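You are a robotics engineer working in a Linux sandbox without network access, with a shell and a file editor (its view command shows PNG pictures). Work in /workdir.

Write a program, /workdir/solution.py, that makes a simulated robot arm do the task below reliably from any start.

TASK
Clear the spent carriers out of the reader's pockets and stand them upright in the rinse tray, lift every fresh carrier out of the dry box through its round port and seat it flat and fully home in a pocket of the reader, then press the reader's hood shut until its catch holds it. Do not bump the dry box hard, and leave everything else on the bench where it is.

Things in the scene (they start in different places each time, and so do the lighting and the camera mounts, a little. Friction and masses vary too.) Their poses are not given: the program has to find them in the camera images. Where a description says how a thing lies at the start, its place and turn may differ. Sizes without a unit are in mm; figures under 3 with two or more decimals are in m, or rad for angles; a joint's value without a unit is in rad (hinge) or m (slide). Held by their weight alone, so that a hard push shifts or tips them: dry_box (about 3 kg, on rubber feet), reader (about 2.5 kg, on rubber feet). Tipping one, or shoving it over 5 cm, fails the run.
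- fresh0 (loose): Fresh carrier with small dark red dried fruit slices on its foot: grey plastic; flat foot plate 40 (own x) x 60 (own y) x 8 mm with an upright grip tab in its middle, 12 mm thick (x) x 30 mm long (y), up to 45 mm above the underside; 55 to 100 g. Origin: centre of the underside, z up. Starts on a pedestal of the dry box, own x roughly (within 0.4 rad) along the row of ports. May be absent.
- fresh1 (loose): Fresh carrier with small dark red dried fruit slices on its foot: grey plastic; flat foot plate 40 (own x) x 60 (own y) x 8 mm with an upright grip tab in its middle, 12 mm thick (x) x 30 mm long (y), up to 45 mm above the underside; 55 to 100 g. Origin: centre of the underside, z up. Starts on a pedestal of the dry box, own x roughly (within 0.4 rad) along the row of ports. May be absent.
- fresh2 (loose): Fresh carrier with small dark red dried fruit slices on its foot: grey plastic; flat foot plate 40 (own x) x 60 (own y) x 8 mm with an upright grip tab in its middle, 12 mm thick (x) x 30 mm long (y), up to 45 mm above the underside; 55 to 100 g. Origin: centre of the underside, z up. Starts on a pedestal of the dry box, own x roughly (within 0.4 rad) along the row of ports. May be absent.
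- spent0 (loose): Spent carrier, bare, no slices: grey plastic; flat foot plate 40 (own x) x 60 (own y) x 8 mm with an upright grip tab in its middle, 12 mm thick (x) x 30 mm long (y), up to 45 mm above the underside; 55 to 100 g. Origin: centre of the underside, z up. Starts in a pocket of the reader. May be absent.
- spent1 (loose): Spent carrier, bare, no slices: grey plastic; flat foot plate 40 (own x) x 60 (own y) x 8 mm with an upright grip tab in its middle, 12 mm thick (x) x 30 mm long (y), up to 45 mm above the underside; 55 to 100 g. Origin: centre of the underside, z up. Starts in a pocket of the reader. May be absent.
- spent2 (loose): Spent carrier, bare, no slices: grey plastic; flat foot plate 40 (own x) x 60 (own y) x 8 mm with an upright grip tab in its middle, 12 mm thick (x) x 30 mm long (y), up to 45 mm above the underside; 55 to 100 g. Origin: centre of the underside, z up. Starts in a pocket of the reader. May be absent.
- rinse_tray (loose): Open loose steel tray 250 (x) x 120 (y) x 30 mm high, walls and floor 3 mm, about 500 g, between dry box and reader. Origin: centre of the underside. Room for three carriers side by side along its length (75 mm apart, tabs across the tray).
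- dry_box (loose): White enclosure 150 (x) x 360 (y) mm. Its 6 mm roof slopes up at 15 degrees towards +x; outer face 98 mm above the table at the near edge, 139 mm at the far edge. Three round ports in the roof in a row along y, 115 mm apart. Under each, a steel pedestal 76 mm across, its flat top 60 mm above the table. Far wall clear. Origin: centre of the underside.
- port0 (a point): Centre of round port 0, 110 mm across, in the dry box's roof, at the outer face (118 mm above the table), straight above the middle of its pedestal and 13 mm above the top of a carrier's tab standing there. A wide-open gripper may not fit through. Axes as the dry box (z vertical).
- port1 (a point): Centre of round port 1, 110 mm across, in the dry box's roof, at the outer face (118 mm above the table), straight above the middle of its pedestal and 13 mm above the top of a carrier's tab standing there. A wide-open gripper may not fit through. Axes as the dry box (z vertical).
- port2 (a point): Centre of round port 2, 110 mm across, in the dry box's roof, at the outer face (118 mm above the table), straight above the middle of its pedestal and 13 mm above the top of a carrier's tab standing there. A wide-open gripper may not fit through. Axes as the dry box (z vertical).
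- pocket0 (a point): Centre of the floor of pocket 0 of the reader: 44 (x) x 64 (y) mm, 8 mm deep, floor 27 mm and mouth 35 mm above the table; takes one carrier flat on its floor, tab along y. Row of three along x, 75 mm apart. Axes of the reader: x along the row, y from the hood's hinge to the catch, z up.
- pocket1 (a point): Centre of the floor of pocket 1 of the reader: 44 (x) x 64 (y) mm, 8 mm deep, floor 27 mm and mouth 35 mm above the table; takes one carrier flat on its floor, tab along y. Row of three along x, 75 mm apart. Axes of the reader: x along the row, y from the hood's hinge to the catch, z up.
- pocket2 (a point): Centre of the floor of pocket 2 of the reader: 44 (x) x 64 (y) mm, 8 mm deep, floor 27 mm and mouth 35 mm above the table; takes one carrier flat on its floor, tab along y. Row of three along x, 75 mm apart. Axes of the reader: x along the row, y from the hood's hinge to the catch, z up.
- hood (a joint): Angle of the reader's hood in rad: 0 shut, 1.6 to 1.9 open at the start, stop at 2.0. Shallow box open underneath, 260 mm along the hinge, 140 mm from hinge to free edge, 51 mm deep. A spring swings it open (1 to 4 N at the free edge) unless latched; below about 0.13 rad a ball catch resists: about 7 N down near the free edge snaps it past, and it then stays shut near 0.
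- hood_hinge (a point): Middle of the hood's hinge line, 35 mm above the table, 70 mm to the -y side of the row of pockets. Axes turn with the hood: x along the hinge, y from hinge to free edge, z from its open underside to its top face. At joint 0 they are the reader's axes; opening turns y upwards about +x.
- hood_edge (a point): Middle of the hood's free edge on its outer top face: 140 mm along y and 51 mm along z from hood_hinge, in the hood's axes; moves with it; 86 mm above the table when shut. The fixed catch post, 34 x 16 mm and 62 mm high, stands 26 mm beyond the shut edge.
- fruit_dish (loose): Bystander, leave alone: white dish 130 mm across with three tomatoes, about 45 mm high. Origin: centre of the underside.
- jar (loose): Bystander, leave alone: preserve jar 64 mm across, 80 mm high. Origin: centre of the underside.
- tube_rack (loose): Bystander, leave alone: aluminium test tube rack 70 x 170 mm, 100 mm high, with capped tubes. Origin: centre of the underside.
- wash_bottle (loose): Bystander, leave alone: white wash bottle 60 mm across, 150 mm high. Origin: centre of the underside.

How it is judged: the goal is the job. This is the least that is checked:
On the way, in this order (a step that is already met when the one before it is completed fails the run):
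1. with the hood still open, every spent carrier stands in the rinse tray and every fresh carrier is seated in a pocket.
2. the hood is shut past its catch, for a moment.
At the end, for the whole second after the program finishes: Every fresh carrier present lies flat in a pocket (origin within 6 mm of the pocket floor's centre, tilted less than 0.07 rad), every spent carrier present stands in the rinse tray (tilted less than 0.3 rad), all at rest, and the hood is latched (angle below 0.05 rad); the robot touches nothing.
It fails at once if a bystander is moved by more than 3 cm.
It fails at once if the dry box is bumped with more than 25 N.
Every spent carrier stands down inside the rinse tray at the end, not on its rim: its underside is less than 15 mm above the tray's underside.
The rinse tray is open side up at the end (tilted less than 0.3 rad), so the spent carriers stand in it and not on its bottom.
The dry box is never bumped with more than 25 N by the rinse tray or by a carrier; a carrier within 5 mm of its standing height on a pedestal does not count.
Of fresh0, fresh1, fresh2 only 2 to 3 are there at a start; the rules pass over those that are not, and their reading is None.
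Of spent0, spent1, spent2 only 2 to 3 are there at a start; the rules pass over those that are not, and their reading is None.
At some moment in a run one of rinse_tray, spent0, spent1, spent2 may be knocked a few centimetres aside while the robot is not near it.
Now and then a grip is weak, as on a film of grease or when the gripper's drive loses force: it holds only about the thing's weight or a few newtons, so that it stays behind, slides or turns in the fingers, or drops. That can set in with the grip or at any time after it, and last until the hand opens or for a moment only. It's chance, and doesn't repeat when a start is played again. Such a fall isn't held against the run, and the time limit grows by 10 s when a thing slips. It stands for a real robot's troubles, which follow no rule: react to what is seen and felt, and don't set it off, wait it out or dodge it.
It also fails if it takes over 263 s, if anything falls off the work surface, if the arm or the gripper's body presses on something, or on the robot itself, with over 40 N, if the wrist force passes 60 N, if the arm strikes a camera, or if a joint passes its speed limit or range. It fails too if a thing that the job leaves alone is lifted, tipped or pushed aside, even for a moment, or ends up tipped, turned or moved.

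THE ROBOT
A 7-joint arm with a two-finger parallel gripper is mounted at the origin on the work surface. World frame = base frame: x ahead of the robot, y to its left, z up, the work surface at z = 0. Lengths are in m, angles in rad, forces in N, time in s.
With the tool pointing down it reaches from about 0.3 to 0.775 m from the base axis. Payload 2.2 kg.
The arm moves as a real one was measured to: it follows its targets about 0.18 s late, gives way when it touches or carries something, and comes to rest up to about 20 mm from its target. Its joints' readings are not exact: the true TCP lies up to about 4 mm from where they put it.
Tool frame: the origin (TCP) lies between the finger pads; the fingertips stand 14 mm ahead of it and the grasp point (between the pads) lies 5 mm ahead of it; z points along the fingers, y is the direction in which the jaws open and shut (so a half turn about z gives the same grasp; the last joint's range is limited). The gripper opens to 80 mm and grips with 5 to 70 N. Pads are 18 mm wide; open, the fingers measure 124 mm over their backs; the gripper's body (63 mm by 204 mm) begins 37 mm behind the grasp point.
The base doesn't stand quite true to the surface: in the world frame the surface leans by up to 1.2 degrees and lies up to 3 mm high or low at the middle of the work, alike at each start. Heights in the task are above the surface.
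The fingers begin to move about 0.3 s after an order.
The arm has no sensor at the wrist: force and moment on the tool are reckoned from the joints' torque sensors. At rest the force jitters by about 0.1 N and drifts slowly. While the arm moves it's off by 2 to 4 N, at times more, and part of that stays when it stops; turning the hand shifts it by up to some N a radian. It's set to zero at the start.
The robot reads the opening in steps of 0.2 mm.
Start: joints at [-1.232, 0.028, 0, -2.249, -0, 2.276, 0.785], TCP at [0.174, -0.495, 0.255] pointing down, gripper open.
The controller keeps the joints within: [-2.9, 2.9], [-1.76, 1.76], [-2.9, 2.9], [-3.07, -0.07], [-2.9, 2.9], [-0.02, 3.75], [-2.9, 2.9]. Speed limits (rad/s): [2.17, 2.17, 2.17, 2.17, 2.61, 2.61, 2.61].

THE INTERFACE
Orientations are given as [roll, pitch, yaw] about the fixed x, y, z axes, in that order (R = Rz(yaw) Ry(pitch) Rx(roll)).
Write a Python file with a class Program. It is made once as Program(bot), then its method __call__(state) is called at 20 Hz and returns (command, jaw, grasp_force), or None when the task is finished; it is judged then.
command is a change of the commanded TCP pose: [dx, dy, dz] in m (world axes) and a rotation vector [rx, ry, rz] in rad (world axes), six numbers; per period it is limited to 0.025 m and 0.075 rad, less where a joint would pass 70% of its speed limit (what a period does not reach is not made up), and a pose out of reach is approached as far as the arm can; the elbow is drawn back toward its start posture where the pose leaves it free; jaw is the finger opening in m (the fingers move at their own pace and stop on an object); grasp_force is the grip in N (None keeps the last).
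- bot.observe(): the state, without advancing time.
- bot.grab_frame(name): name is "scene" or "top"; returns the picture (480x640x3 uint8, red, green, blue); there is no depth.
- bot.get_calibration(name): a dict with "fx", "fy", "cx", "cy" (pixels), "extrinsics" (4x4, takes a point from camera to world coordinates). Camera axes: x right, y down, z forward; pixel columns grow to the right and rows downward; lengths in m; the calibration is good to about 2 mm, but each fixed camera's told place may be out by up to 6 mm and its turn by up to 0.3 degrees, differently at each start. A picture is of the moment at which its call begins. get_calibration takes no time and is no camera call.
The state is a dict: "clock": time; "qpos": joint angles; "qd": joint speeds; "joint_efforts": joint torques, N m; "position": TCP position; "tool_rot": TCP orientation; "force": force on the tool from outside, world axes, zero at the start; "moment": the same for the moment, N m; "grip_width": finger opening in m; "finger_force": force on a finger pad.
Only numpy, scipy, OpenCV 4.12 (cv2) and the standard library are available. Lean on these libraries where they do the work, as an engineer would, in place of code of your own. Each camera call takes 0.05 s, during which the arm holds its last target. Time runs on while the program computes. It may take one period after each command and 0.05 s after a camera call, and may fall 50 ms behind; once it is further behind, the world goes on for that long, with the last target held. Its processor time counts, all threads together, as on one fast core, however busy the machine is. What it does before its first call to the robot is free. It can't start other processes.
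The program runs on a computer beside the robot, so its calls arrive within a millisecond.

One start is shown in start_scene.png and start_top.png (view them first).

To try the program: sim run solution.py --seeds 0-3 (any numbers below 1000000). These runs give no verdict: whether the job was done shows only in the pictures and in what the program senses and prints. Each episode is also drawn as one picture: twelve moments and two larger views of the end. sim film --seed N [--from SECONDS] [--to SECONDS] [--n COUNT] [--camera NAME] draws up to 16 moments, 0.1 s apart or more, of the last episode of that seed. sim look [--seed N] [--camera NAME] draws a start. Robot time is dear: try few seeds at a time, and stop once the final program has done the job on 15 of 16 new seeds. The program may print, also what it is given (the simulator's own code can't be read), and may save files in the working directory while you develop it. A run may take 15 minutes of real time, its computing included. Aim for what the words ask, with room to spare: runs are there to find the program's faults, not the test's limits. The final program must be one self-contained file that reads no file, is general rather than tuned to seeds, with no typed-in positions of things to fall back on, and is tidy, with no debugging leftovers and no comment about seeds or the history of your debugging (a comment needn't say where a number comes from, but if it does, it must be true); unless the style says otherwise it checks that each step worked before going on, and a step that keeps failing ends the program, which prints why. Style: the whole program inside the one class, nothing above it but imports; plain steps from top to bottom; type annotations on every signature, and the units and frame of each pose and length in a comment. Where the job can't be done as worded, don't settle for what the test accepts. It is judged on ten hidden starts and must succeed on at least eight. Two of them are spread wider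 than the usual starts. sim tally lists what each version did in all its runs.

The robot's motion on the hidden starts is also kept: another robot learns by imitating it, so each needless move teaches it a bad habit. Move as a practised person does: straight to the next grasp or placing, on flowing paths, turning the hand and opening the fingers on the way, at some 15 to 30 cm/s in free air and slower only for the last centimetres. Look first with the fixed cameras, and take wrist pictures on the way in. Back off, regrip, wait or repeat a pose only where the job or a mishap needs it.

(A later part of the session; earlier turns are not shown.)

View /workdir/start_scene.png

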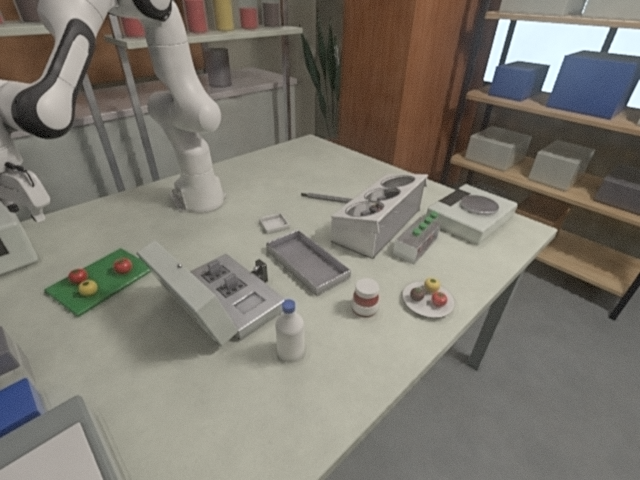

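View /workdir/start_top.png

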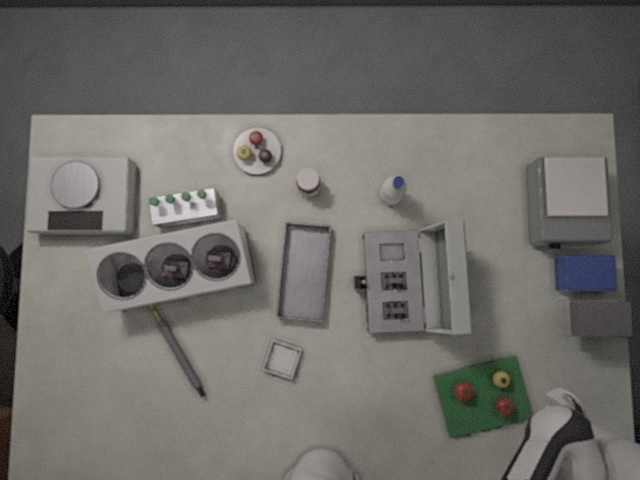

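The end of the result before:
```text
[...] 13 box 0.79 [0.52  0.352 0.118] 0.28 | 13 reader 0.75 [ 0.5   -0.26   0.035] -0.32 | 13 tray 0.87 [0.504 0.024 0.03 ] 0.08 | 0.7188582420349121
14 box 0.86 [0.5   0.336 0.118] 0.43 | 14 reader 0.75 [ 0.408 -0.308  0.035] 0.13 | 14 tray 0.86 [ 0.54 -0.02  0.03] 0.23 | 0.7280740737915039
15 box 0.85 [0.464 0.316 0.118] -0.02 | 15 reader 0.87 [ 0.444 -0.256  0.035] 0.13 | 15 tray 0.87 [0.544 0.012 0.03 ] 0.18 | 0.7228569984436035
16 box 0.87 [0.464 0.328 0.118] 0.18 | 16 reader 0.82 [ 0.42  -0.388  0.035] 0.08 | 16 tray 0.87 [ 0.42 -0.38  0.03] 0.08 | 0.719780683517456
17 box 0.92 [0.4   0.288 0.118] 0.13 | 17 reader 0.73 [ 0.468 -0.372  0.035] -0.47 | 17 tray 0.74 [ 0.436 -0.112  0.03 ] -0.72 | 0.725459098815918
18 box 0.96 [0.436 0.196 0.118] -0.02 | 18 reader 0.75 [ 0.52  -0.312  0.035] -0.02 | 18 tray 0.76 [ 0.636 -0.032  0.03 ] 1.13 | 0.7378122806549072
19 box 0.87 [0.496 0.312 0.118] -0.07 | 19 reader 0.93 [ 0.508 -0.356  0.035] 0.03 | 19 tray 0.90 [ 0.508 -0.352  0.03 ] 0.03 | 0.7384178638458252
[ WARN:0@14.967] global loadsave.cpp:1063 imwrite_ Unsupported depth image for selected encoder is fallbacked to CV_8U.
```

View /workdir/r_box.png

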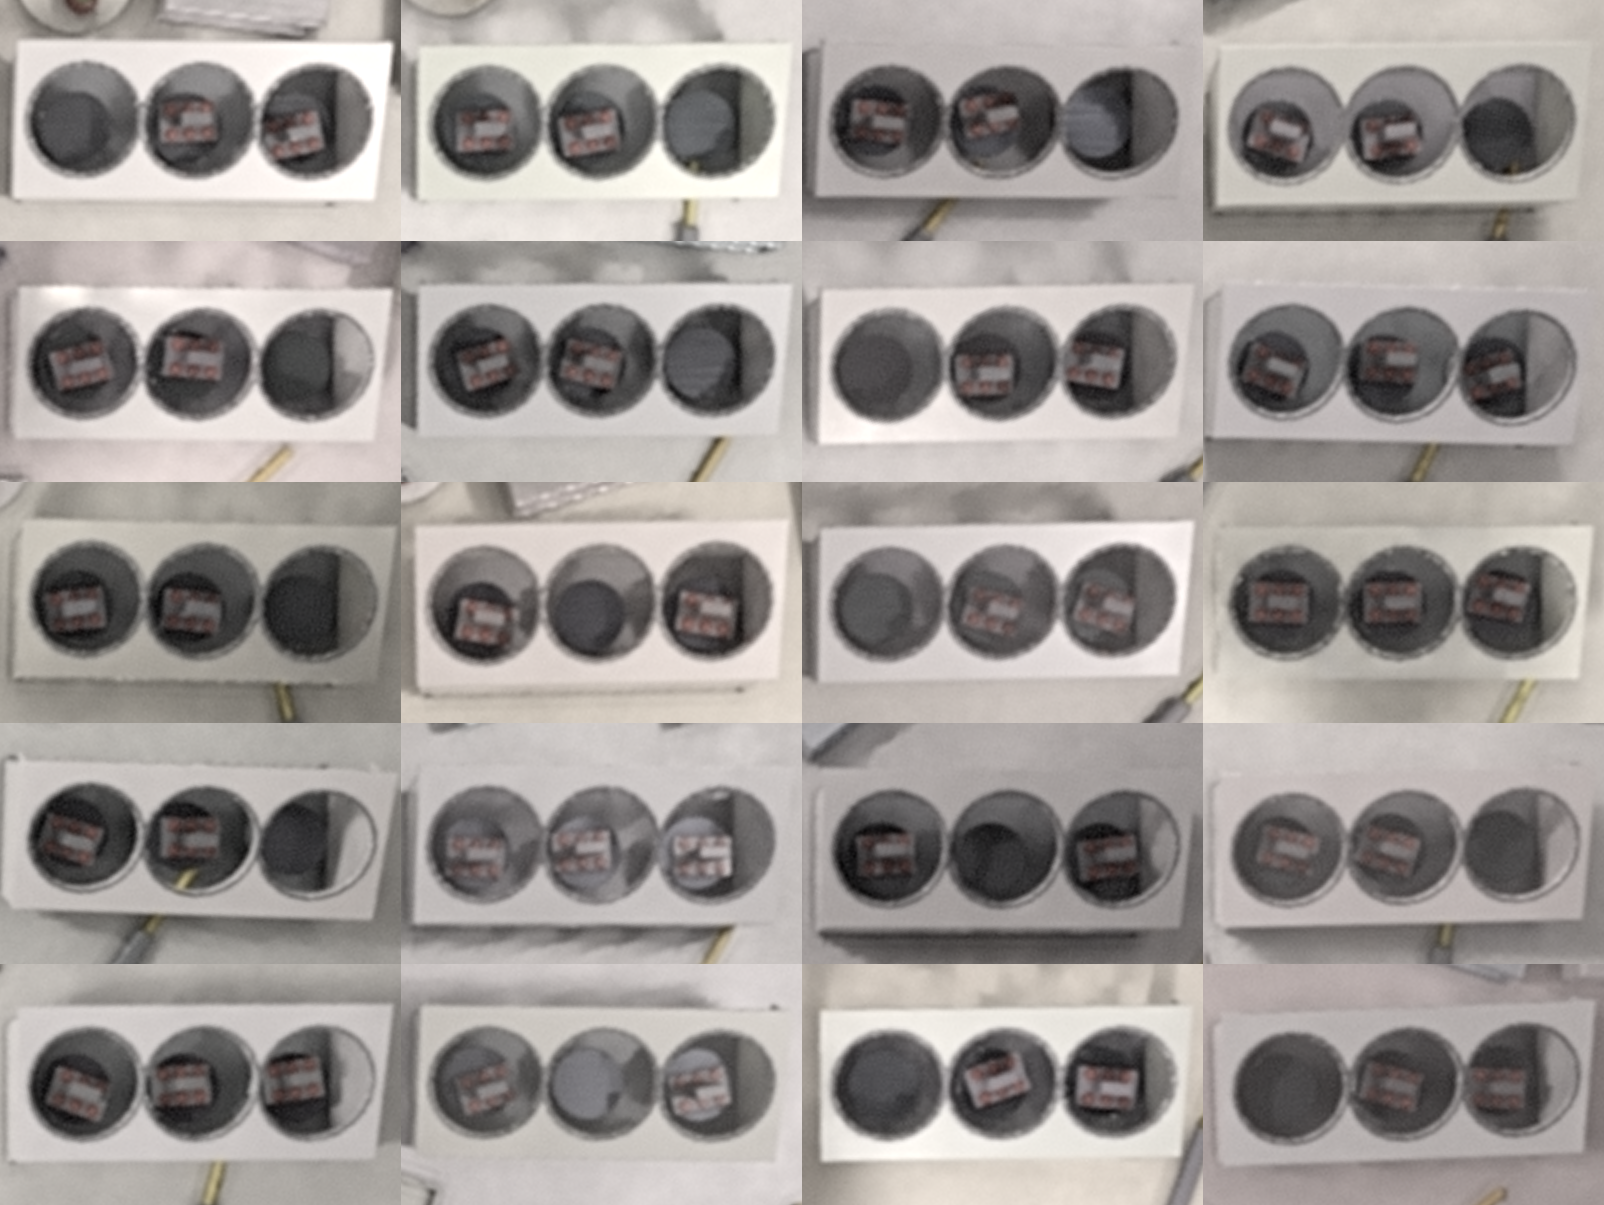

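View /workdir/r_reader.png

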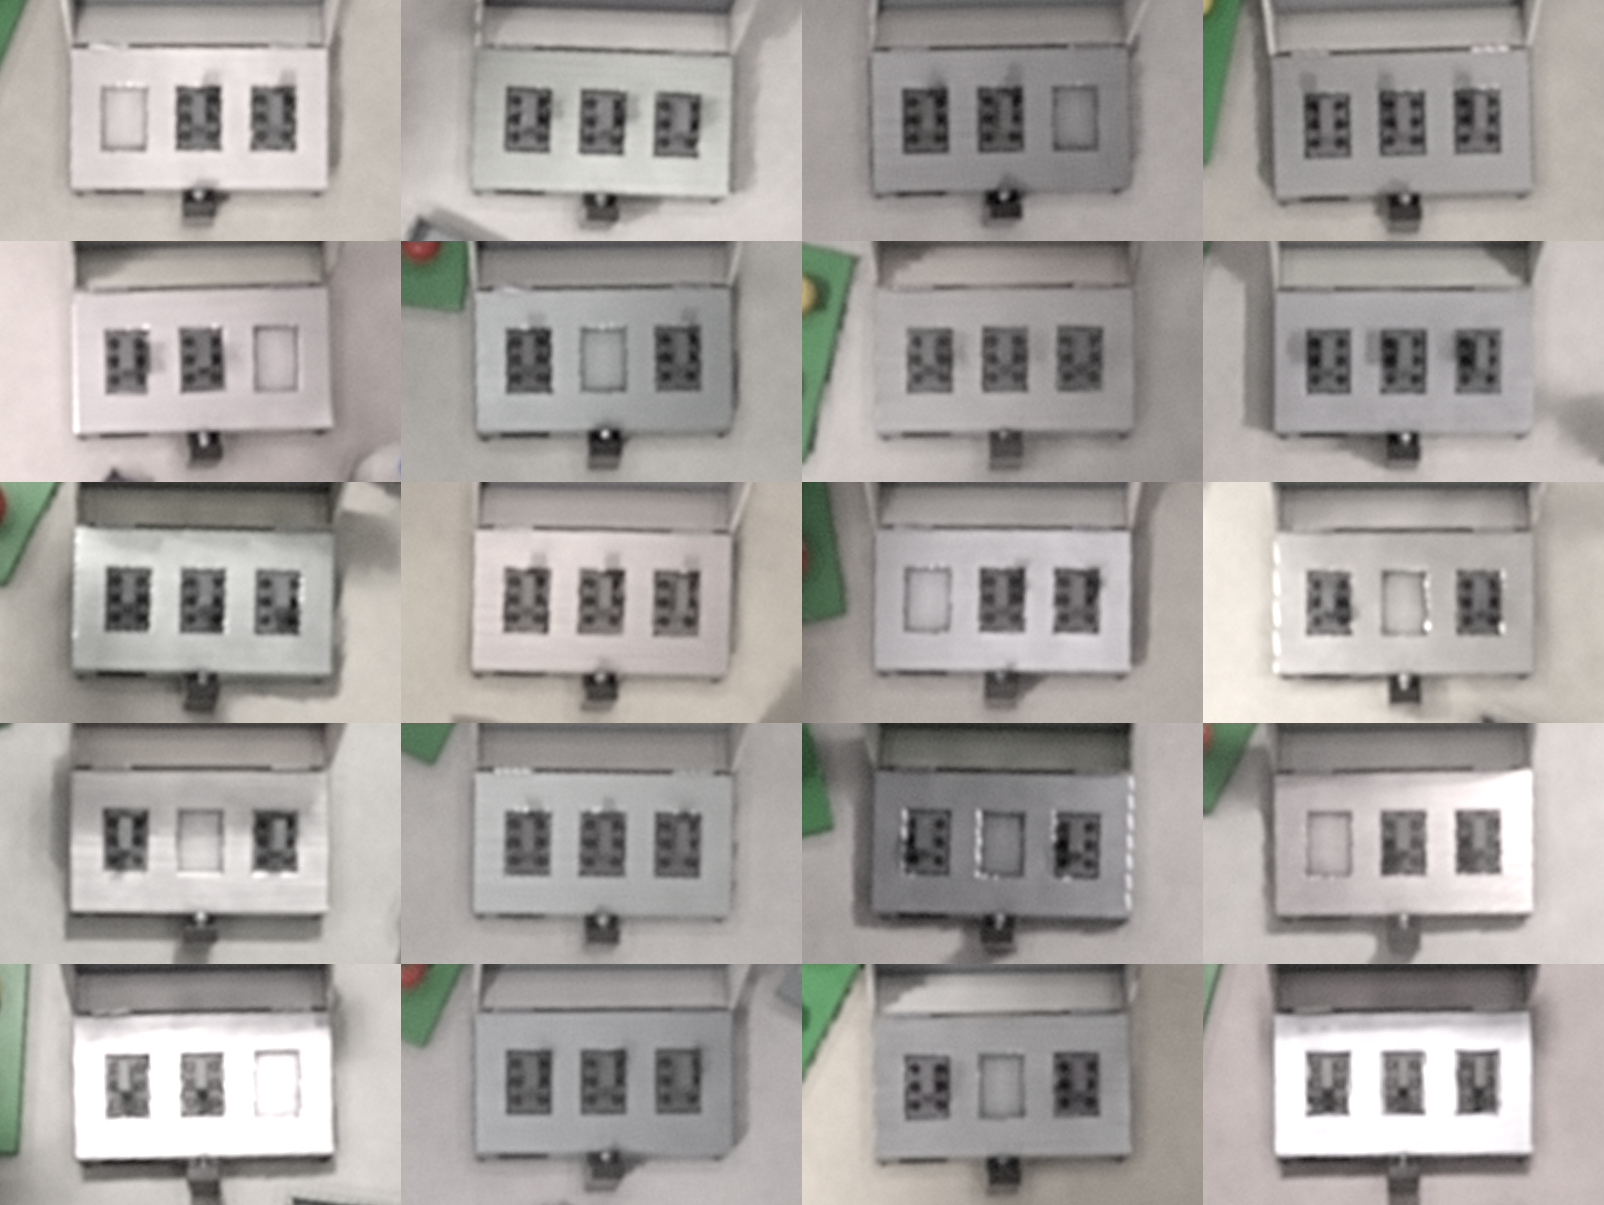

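```bash
cd /workdir; cat > exp1.py <<'E'
import numpy as np, pickle
from scipy.spatial.transform import Rotation as R
class Program:
    def __init__(s,bot):
        s.bot=bot;s.g=s.run();s.log=[];s.fr=[];s.jaw=.04;s.tag=''
    def __call__(s,st):
        s.st=st;s.p=st['position'];s.R=R.from_euler('xyz',st['tool_rot'])
        r=next(s.g,None)
        if r is None: pickle.dump((s.log,s.fr,{n:s.bot.get_calibration(n) for n in('top','scene')}),open('data/exp1.pkl','wb'))
        return r
    def step(s,p,r):
        c=np.r_[p-s.cp,(r*s.cr.inv()).as_rotvec()];s.cp=p;s.cr=r
        s.log.append(dict(s.st,cp=p,er=(r*s.R.inv()).as_rotvec(),tag=s.tag))
        yield c,s.jaw,40
    def mv(s,p,r,T,w=0):
        p0,r0=s.cp,s.cr;dr=(r*r0.inv()).as_rotvec();n=int(T*20)
        for k in range(1,n+1+int(w*20)):
            u=min(k/n,1);u=u*u*(3-2*u)
            yield from s.step(p0+u*(np.array(p)-p0),R.from_rotvec(u*dr)*r0)
    def servo(s,p,r,T):
        for k in range(int(T*20)):
            yield from s.step(s.cp+.12*(p-s.p),R.from_rotvec(.12*(r*s.R.inv()).as_rotvec())*s.cr)
    def snap(s): s.fr.append((s.bot.observe(),s.bot.grab_frame('top'),s.bot.grab_frame('scene')))
    def run(s):
        s.cp,s.cr=s.p,s.R
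        D=lambda y:R.from_euler('xyz',[np.pi,0,y-np.pi/2])
        r=D(-.1);P=np.array([.444,-.288,0]);Z=np.array([0,0,1.])
        s.snap()
        yield from s.mv(P+.25*Z,r,2,1.5);s.snap()
        yield from s.mv(P+.11*Z,r,1.2,1.5)
        yield from s.servo(P+.11*Z,r,2.5);s.snap()
        yield from s.mv(s.cp-.043*Z,s.cr,.8,.3)
        yield from s.servo(P+.067*Z,r,1.5);s.snap()
        s.jaw=0
        yield from s.mv(s.cp,s.cr,1.5);s.snap()
        yield from s.mv(s.cp+.03*Z,s.cr,1,1);s.snap()
        yield from s.mv(s.cp+[0,.012,0],s.cr,2,1);s.snap()
        f0=s.st['force']
        for k in range(120):
            yield from s.step(s.cp-.0007*Z,s.cr)
            if s.st['force'][2]-f0[2]>12:break
        yield from s.mv(s.cp,s.cr,1);s.snap()
        yield from s.mv(s.cp+[0,-.03,0],s.cr,4,1);s.snap()
        yield from s.mv(s.cp+.1*Z,s.cr,1,1);s.snap()
        yield from s.mv([.58,.25,.22],D(0),3,1.5);s.snap()
        yield from s.mv([.65,-.12,.2],D(-.4),2,1.5);s.snap()
E
sim run exp1.py --seeds 0; python3 -c "import matplotlib; print('mpl')"; ls pics
cat > pl.py <<'E'
import numpy as np,cv2
def plot(t,rows,fn,W=1700,H=190):
    out=[]
    for name,Y in rows:
        Y=np.array(Y,float).reshape(len(t),-1);im=np.full((H,W,3),255,np.uint8);lo,hi=Y.min(),Y.max()+1e-9
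        X=lambda t:(60+(t-t0)/(t1-t0)*(W-70));t0,t1=t[0],t[-1];V=lambda y:H-12-(y-lo)/(hi-lo)*(H-24)
        for s in range(int(np.ceil(t0)),int(t1)+1,max(1,int((t1-t0)/40))):
            cv2.line(im,(int(X(s)),0),(int(X(s)),H),(225,)*3);cv2.putText(im,str(s),(int(X(s)),H-2),0,.35,(0,0,0))
        st=10**np.floor(np.log10((hi-lo)/2));st*=5 if (hi-lo)/st>14 else 2 if (hi-lo)/st>7 else 1
        for v in np.arange(np.ceil(lo/st),hi/st)*st:
            cv2.line(im,(55,int(V(v))),(W,int(V(v))),(150 if abs(v)<1e-9 else 225,)*3);cv2.putText(im,'%g'%round(v,5),(2,int(V(v))+4),0,.4,(0,0,0))
        for k in range(Y.shape[1]):cv2.polylines(im,[np.c_[X(t),V(Y[:,k])].astype(np.int32)],False,[(0,0,220),(0,160,0),(220,0,0),(0,0,0),(200,0,200),(0,180,220),(200,200,0)][k],1,cv2.LINE_AA)
        cv2.putText(im,name,(70,14),0,.5,(0,0,0));im[-1]=0;out.append(im)
    cv2.imwrite(fn,np.vstack(out))
E
python3 - <<'E'
import pickle,numpy as np,cv2
from pl import plot
l,fr,c=pickle.load(open('data/exp1.pkl','rb'));g=lambda k:np.array([x[k] for x in l])
plot(g('clock'),[('pos',g('position')),('cmd-pos mm',np.clip(1e3*(g('cp')-g('position')),-25,25)),('rot err',np.clip(g('er'),-.06,.06)),('F',g('force')),('M',g('moment')),('v mm/s',np.clip(np.gradient(g('position'),axis=0)*2e4,-30,30)),('w,ff',np.c_[g('grip_width')*1e3,g('finger_force')])],'p.png')
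a=[cv2.resize(f[2][190:370,60:270,::-1],None,fx=2.6,fy=2.6,interpolation=cv2.INTER_CUBIC) for f in fr]
b=[cv2.resize(f[1][220:400,360:570,::-1],None,fx=2.6,fy=2.6,interpolation=cv2.INTER_CUBIC) for f in fr]
cv2.imwrite('z.png',np.vstack([np.hstack(a[2:5]),np.hstack(a[6:9]),np.hstack([b[2],b[4],b[9]])]))
E
```

View /workdir/p.png

View /workdir/z.png

```text
seed 0: ran (38.97 s, 0.07 s of it while the program computed)
  peaks (forces smoothed over 0.04 s; joint_speed as a share of its limit): {'wrist_N': 16.47, 'joint_speed': 0.32}
seed 0 drawn, picture: /workdir/pics/film_21_0.png
1 run
film_21_0.png
Traceback (most recent call last):
  File "<string>", line 1, in <module>
    import matplotlib; print('mpl')
    ^^^^^^^^^^^^^^^^^
ModuleNotFoundError: No module named 'matplotlib'
```

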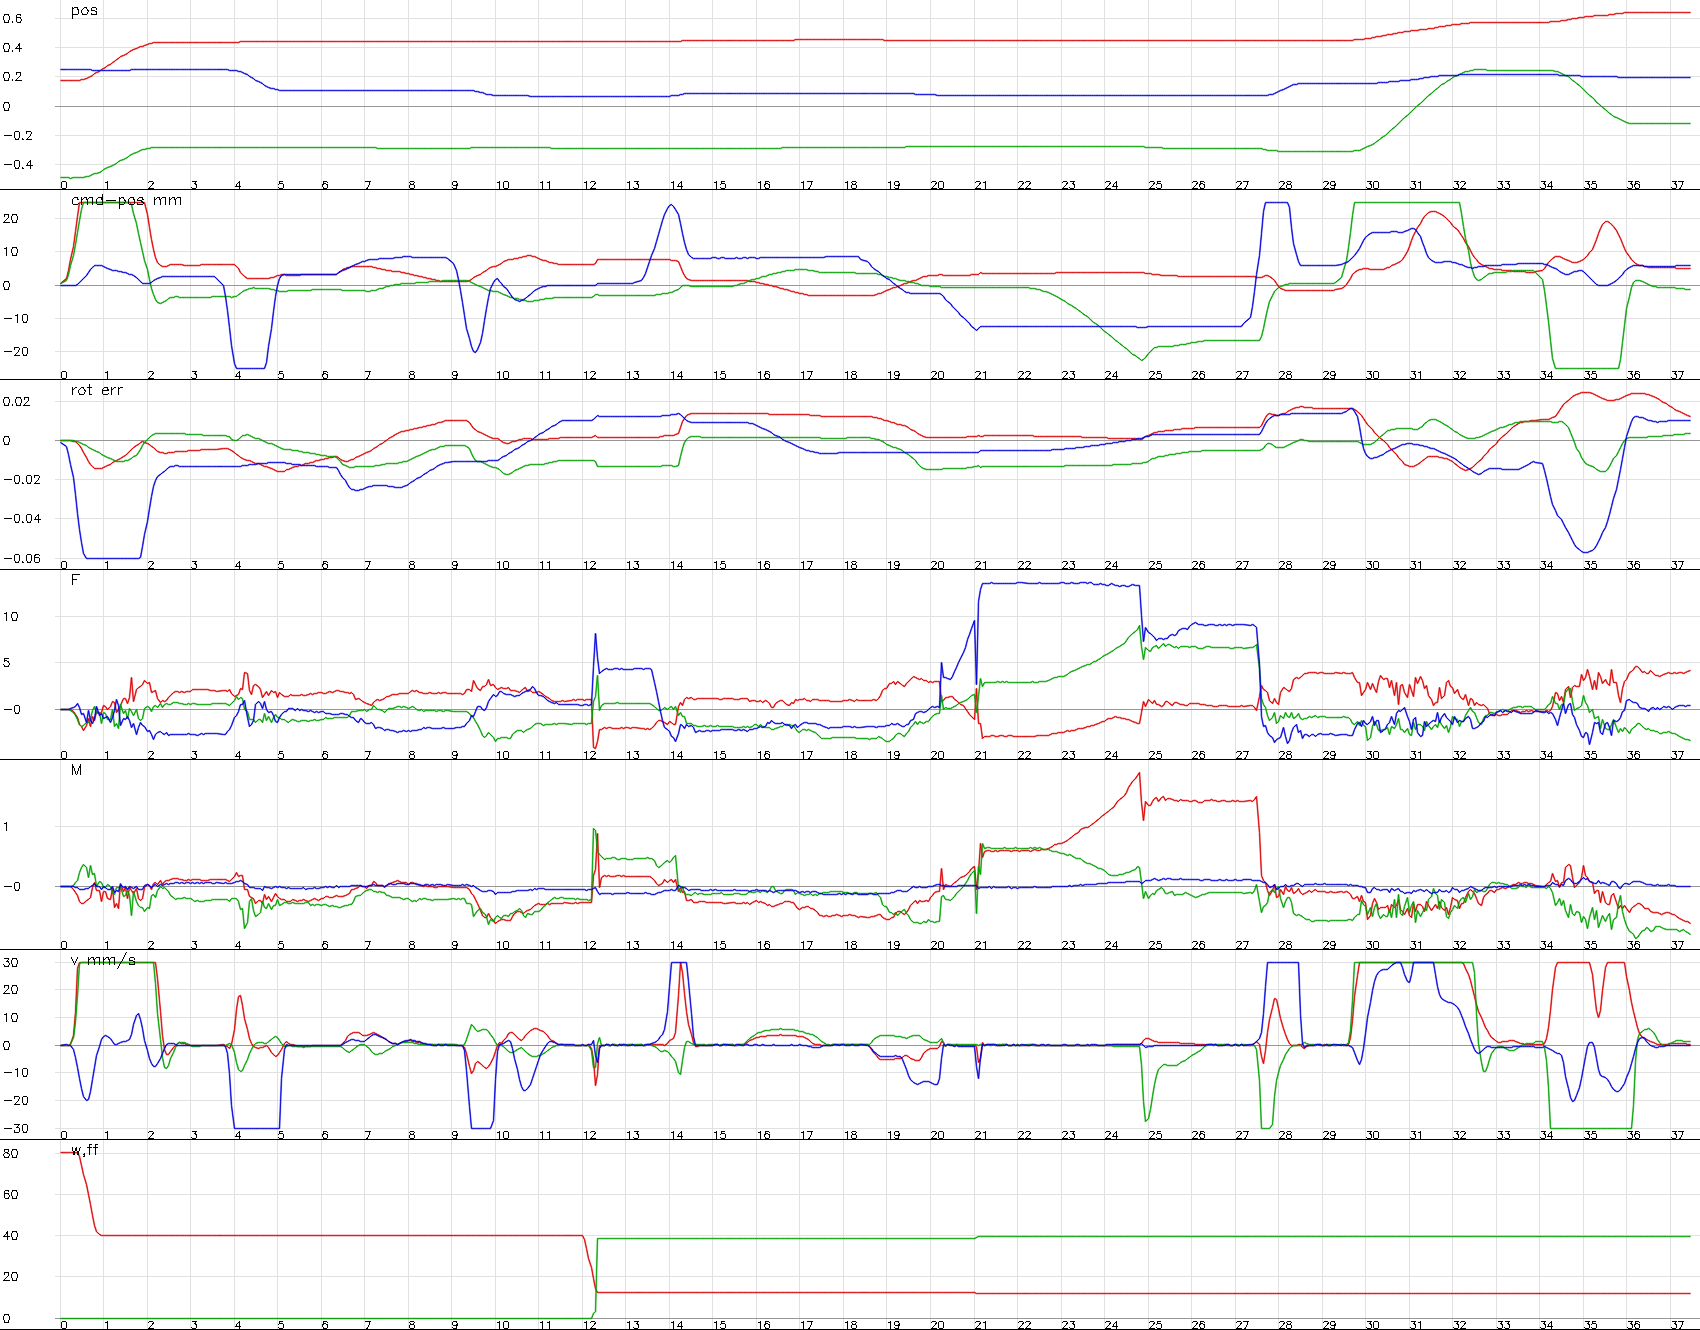

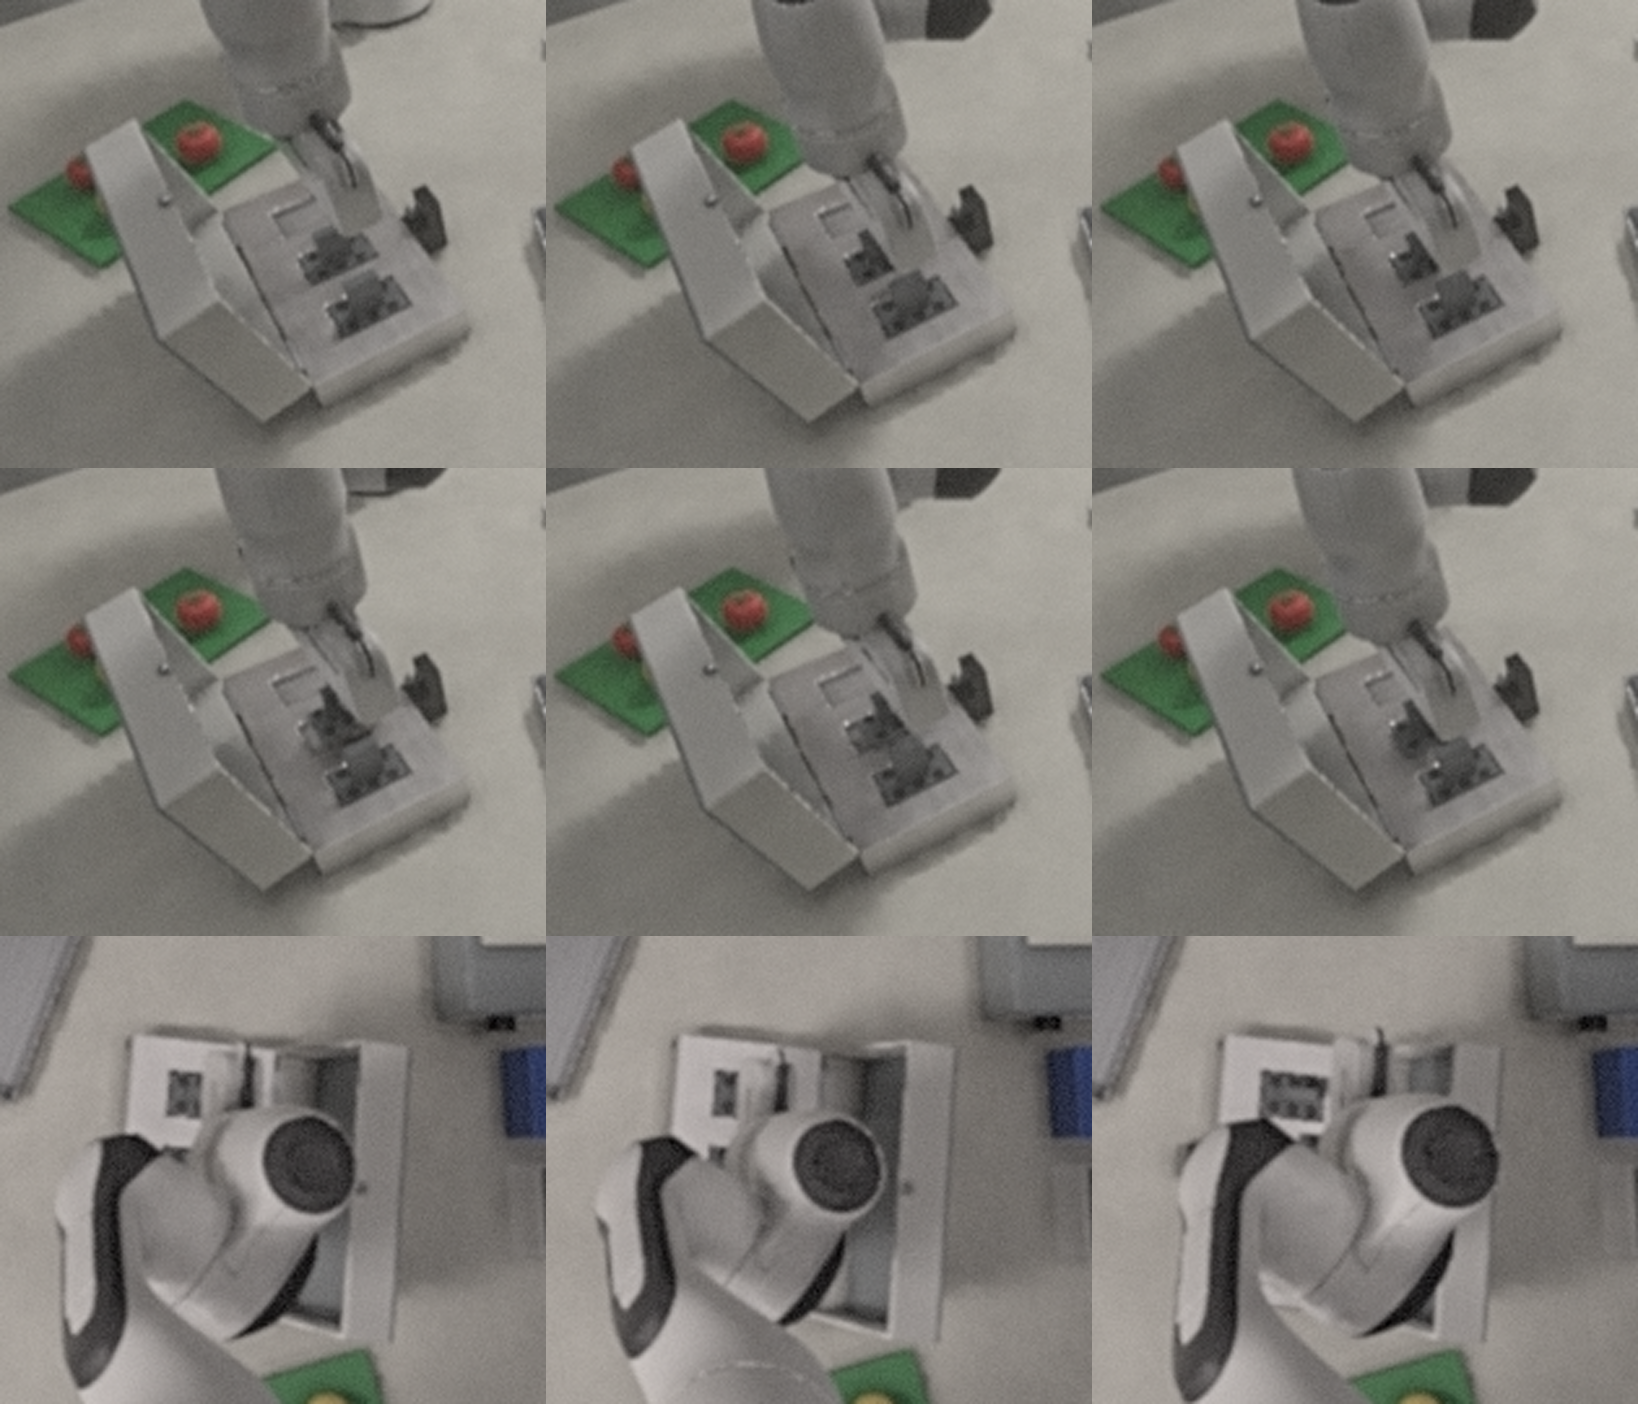

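```bash
cd /workdir; python3 - <<'E'
s=open('exp1.py').read()
s=s[:s.index("        r=D(-.1)")].replace('exp1','exp2')+'''
        rng=np.random.default_rng(0);s.snap()
        for c in([.42,-.22,.25],[.6,-.2,.25],[.62,.05,.24],[.4,0,.16],[.38,.3,.22],[.55,.38,.23]):
            y=rng.uniform(-.5,.5)
            yield from s.mv(c,D(y),1.8,.6);s.snap()
            for k in range(6):
                yield from s.mv(c+rng.uniform(-1,1,3)*[.03,.03,.04],R.from_rotvec(rng.uniform(-.15,.15,3)*(k%3==0))*(s.cr if k%3 else D(y)),rng.uniform(.4,1.4),.5*(k%2))
                if k%2:s.snap()
'''
open('exp2.py','w').write(s)
E
sim run exp2.py --seeds 1-2 | tail -8
cat > idn.py <<'E'
import pickle,numpy as np,cv2
from scipy.spatial.transform import Rotation as R
from pl import plot
def fk(q):
    T=np.eye(4);A=[];O=[]
    for a,d,al,t in zip([0,0,0,.0825,-.0825,0,.088],[.333,0,.316,0,.384,0,0],np.array([0,-1,1,1,-1,1,1])*np.pi/2,q):
        c,s,ca,sa=np.cos(t),np.sin(t),np.cos(al),np.sin(al)
        T=T@np.array([[c,-s,0,a],[s*ca,c*ca,-sa,-d*sa],[s*sa,c*sa,ca,d*ca],[0,0,0,1]]);A.append(T[:3,2]);O.append(T[:3,3])
    p=T[:3,3]+T[:3,2]*.2054;A=np.array(A)
    return p,np.vstack([np.cross(A,p-np.array(O)).T,A.T])
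if __name__=='__main__':
  l,fr,c=pickle.load(open('data/exp2.pkl','rb'));g=lambda k:np.array([x[k] for x in l])
  print((np.array([fk(q)[0] for q in g('qpos')])-g('position'))[::200])
  J=np.array([fk(q)[1] for q in g('qpos')]);qd=g('qd');t=g('clock')
  e=np.c_[g('cp')-g('position'),g('er')];qdd=np.gradient(qd,t,axis=0);q3=np.gradient(qdd,t,axis=0)
  W=np.array([1,1,1,.3,.3,.3])
  ok=(abs(qd)>.008).sum(1)>=6
  for name in('joint','droid'):
    C=J if name=='joint' else np.array([j@np.linalg.inv(np.diag([40,30,50,25,35,25,10.])+j.T@np.diag([400,400,400,15,15,15])@j) for j in J])
    X=np.concatenate([C*np.tanh(qd/.006)[:,None],J*qd[:,None],J*qdd[:,None],C],2)
    w=np.linalg.lstsq((X*W[:,None])[ok].reshape(-1,28),(e*W)[ok].ravel(),rcond=None)[0]
    r=e-X@w;print(name,ok.sum(),w.reshape(4,7).round(4),r[ok].std(0).round(4),sep='\n')
  plot(t[:400],[('e',e[:400,:3]*1e3),('r',r[:400,:3]*1e3),('qd',np.clip(qd[:400],-.1,.1)),('F',g('force')[:400])],'p.png')
  cv2.imwrite('z.png',np.vstack([np.hstack([fr[i][k][...,::-1] for i in I]) for I in((1,6,9),(13,18,21)) for k in(1,2)]))
E
python3 idn.py
```

View /workdir/z.png

```text
seed 1: ran (57.97 s, 0.12 s of it while the program computed)
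  peaks (forces smoothed over 0.04 s; joint_speed as a share of its limit): {'wrist_N': 1.57, 'joint_speed': 0.7}
seed 2: ran (57.9 s, 0.05 s of it while the program computed)
  peaks (forces smoothed over 0.04 s; joint_speed as a share of its limit): {'wrist_N': 1.57, 'joint_speed': 0.7}
seed 1 drawn, picture: /workdir/pics/film_23_1.png
seed 2 drawn, picture: /workdir/pics/film_23_2.png
2 run
[[ 2.40356178e-07 -6.82742969e-07  1.99998690e-04]
 [ 2.41531609e-05  9.61567672e-06  1.98303211e-04]
 [-2.13007894e-05  5.67705521e-06  1.98781406e-04]
 [ 1.46144588e-05  2.78622435e-05  1.97509779e-04]
 [ 1.29427899e-07  5.76083066e-06  1.99916973e-04]
 [ 2.54668320e-05 -6.64269931e-06  1.98260725e-04]]
joint
308
[[-0.0044  0.0033  0.0143  0.0048  0.0304  0.008   0.0139]
 [ 0.1751  0.2746  0.1549  0.2684  0.1535  0.2677  0.1757]
 [ 0.0099  0.0236  0.0084  0.02    0.0086  0.0157  0.0135]
 [ 0.0331  0.0032 -0.0059  0.0201  0.0077 -0.019   0.0272]]
[0.0076 0.0154 0.0046 0.0132 0.0115 0.0212]
droid
308
[[-0.8708  0.901   5.4941  1.3532  1.6927  0.2541  0.3209]
 [ 0.1384  0.2408  0.119   0.2476  0.1616  0.2637  0.1655]
 [ 0.0098  0.0264  0.0085  0.0214  0.0069  0.0167  0.0117]
 [ 4.0031 -1.0571  4.6331  1.3251  1.0737  0.1865  0.4901]]
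[0.0087 0.017  0.0045 0.0124 0.0118 0.0183]
```

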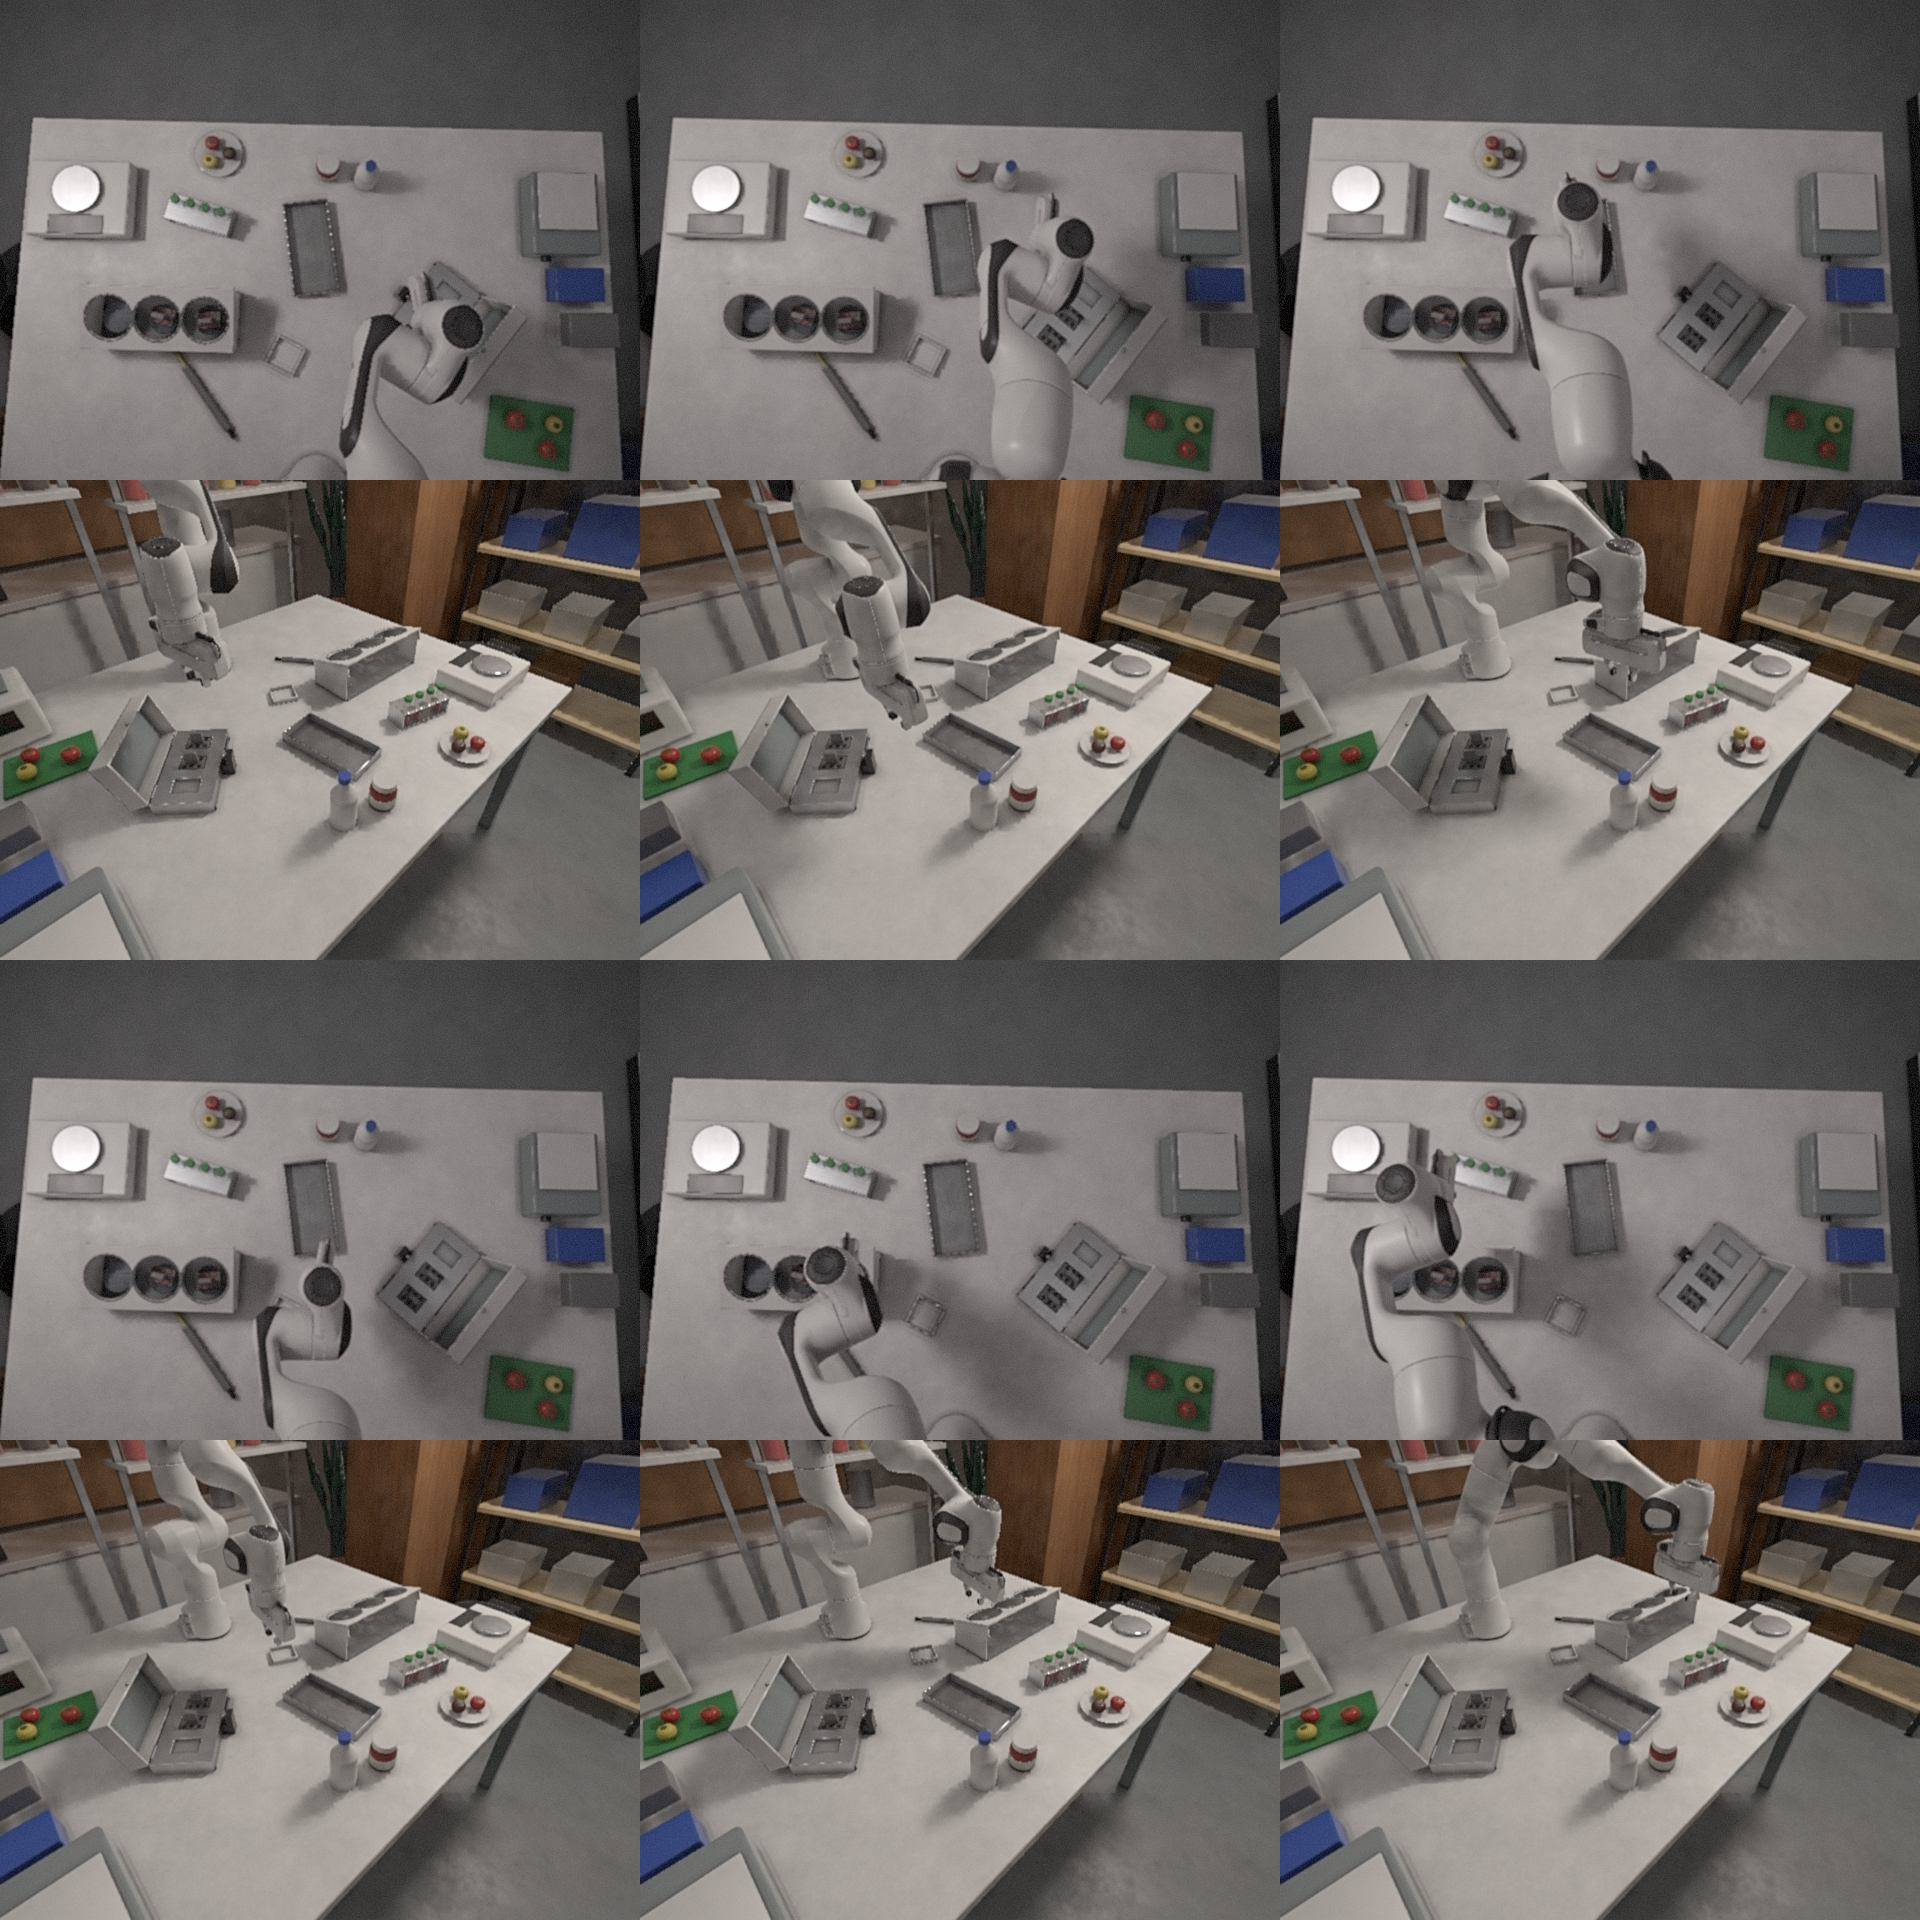

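```bash
cd /workdir; python3 - <<'E'
import pickle,numpy as np
from pl import plot
l,fr,c=pickle.load(open('data/exp2.pkl','rb'));g=lambda k:np.array([x[k] for x in l])
plot(g('clock'),[('pos',g('position')),('cmd-pos mm',np.clip(1e3*(g('cp')-g('position')),-60,60)),('rot err',np.clip(g('er'),-.1,.1)),('qd',g('qd')),('q',g('qpos')),('F',g('force'))],'p.png')
E
```

View /workdir/p.png

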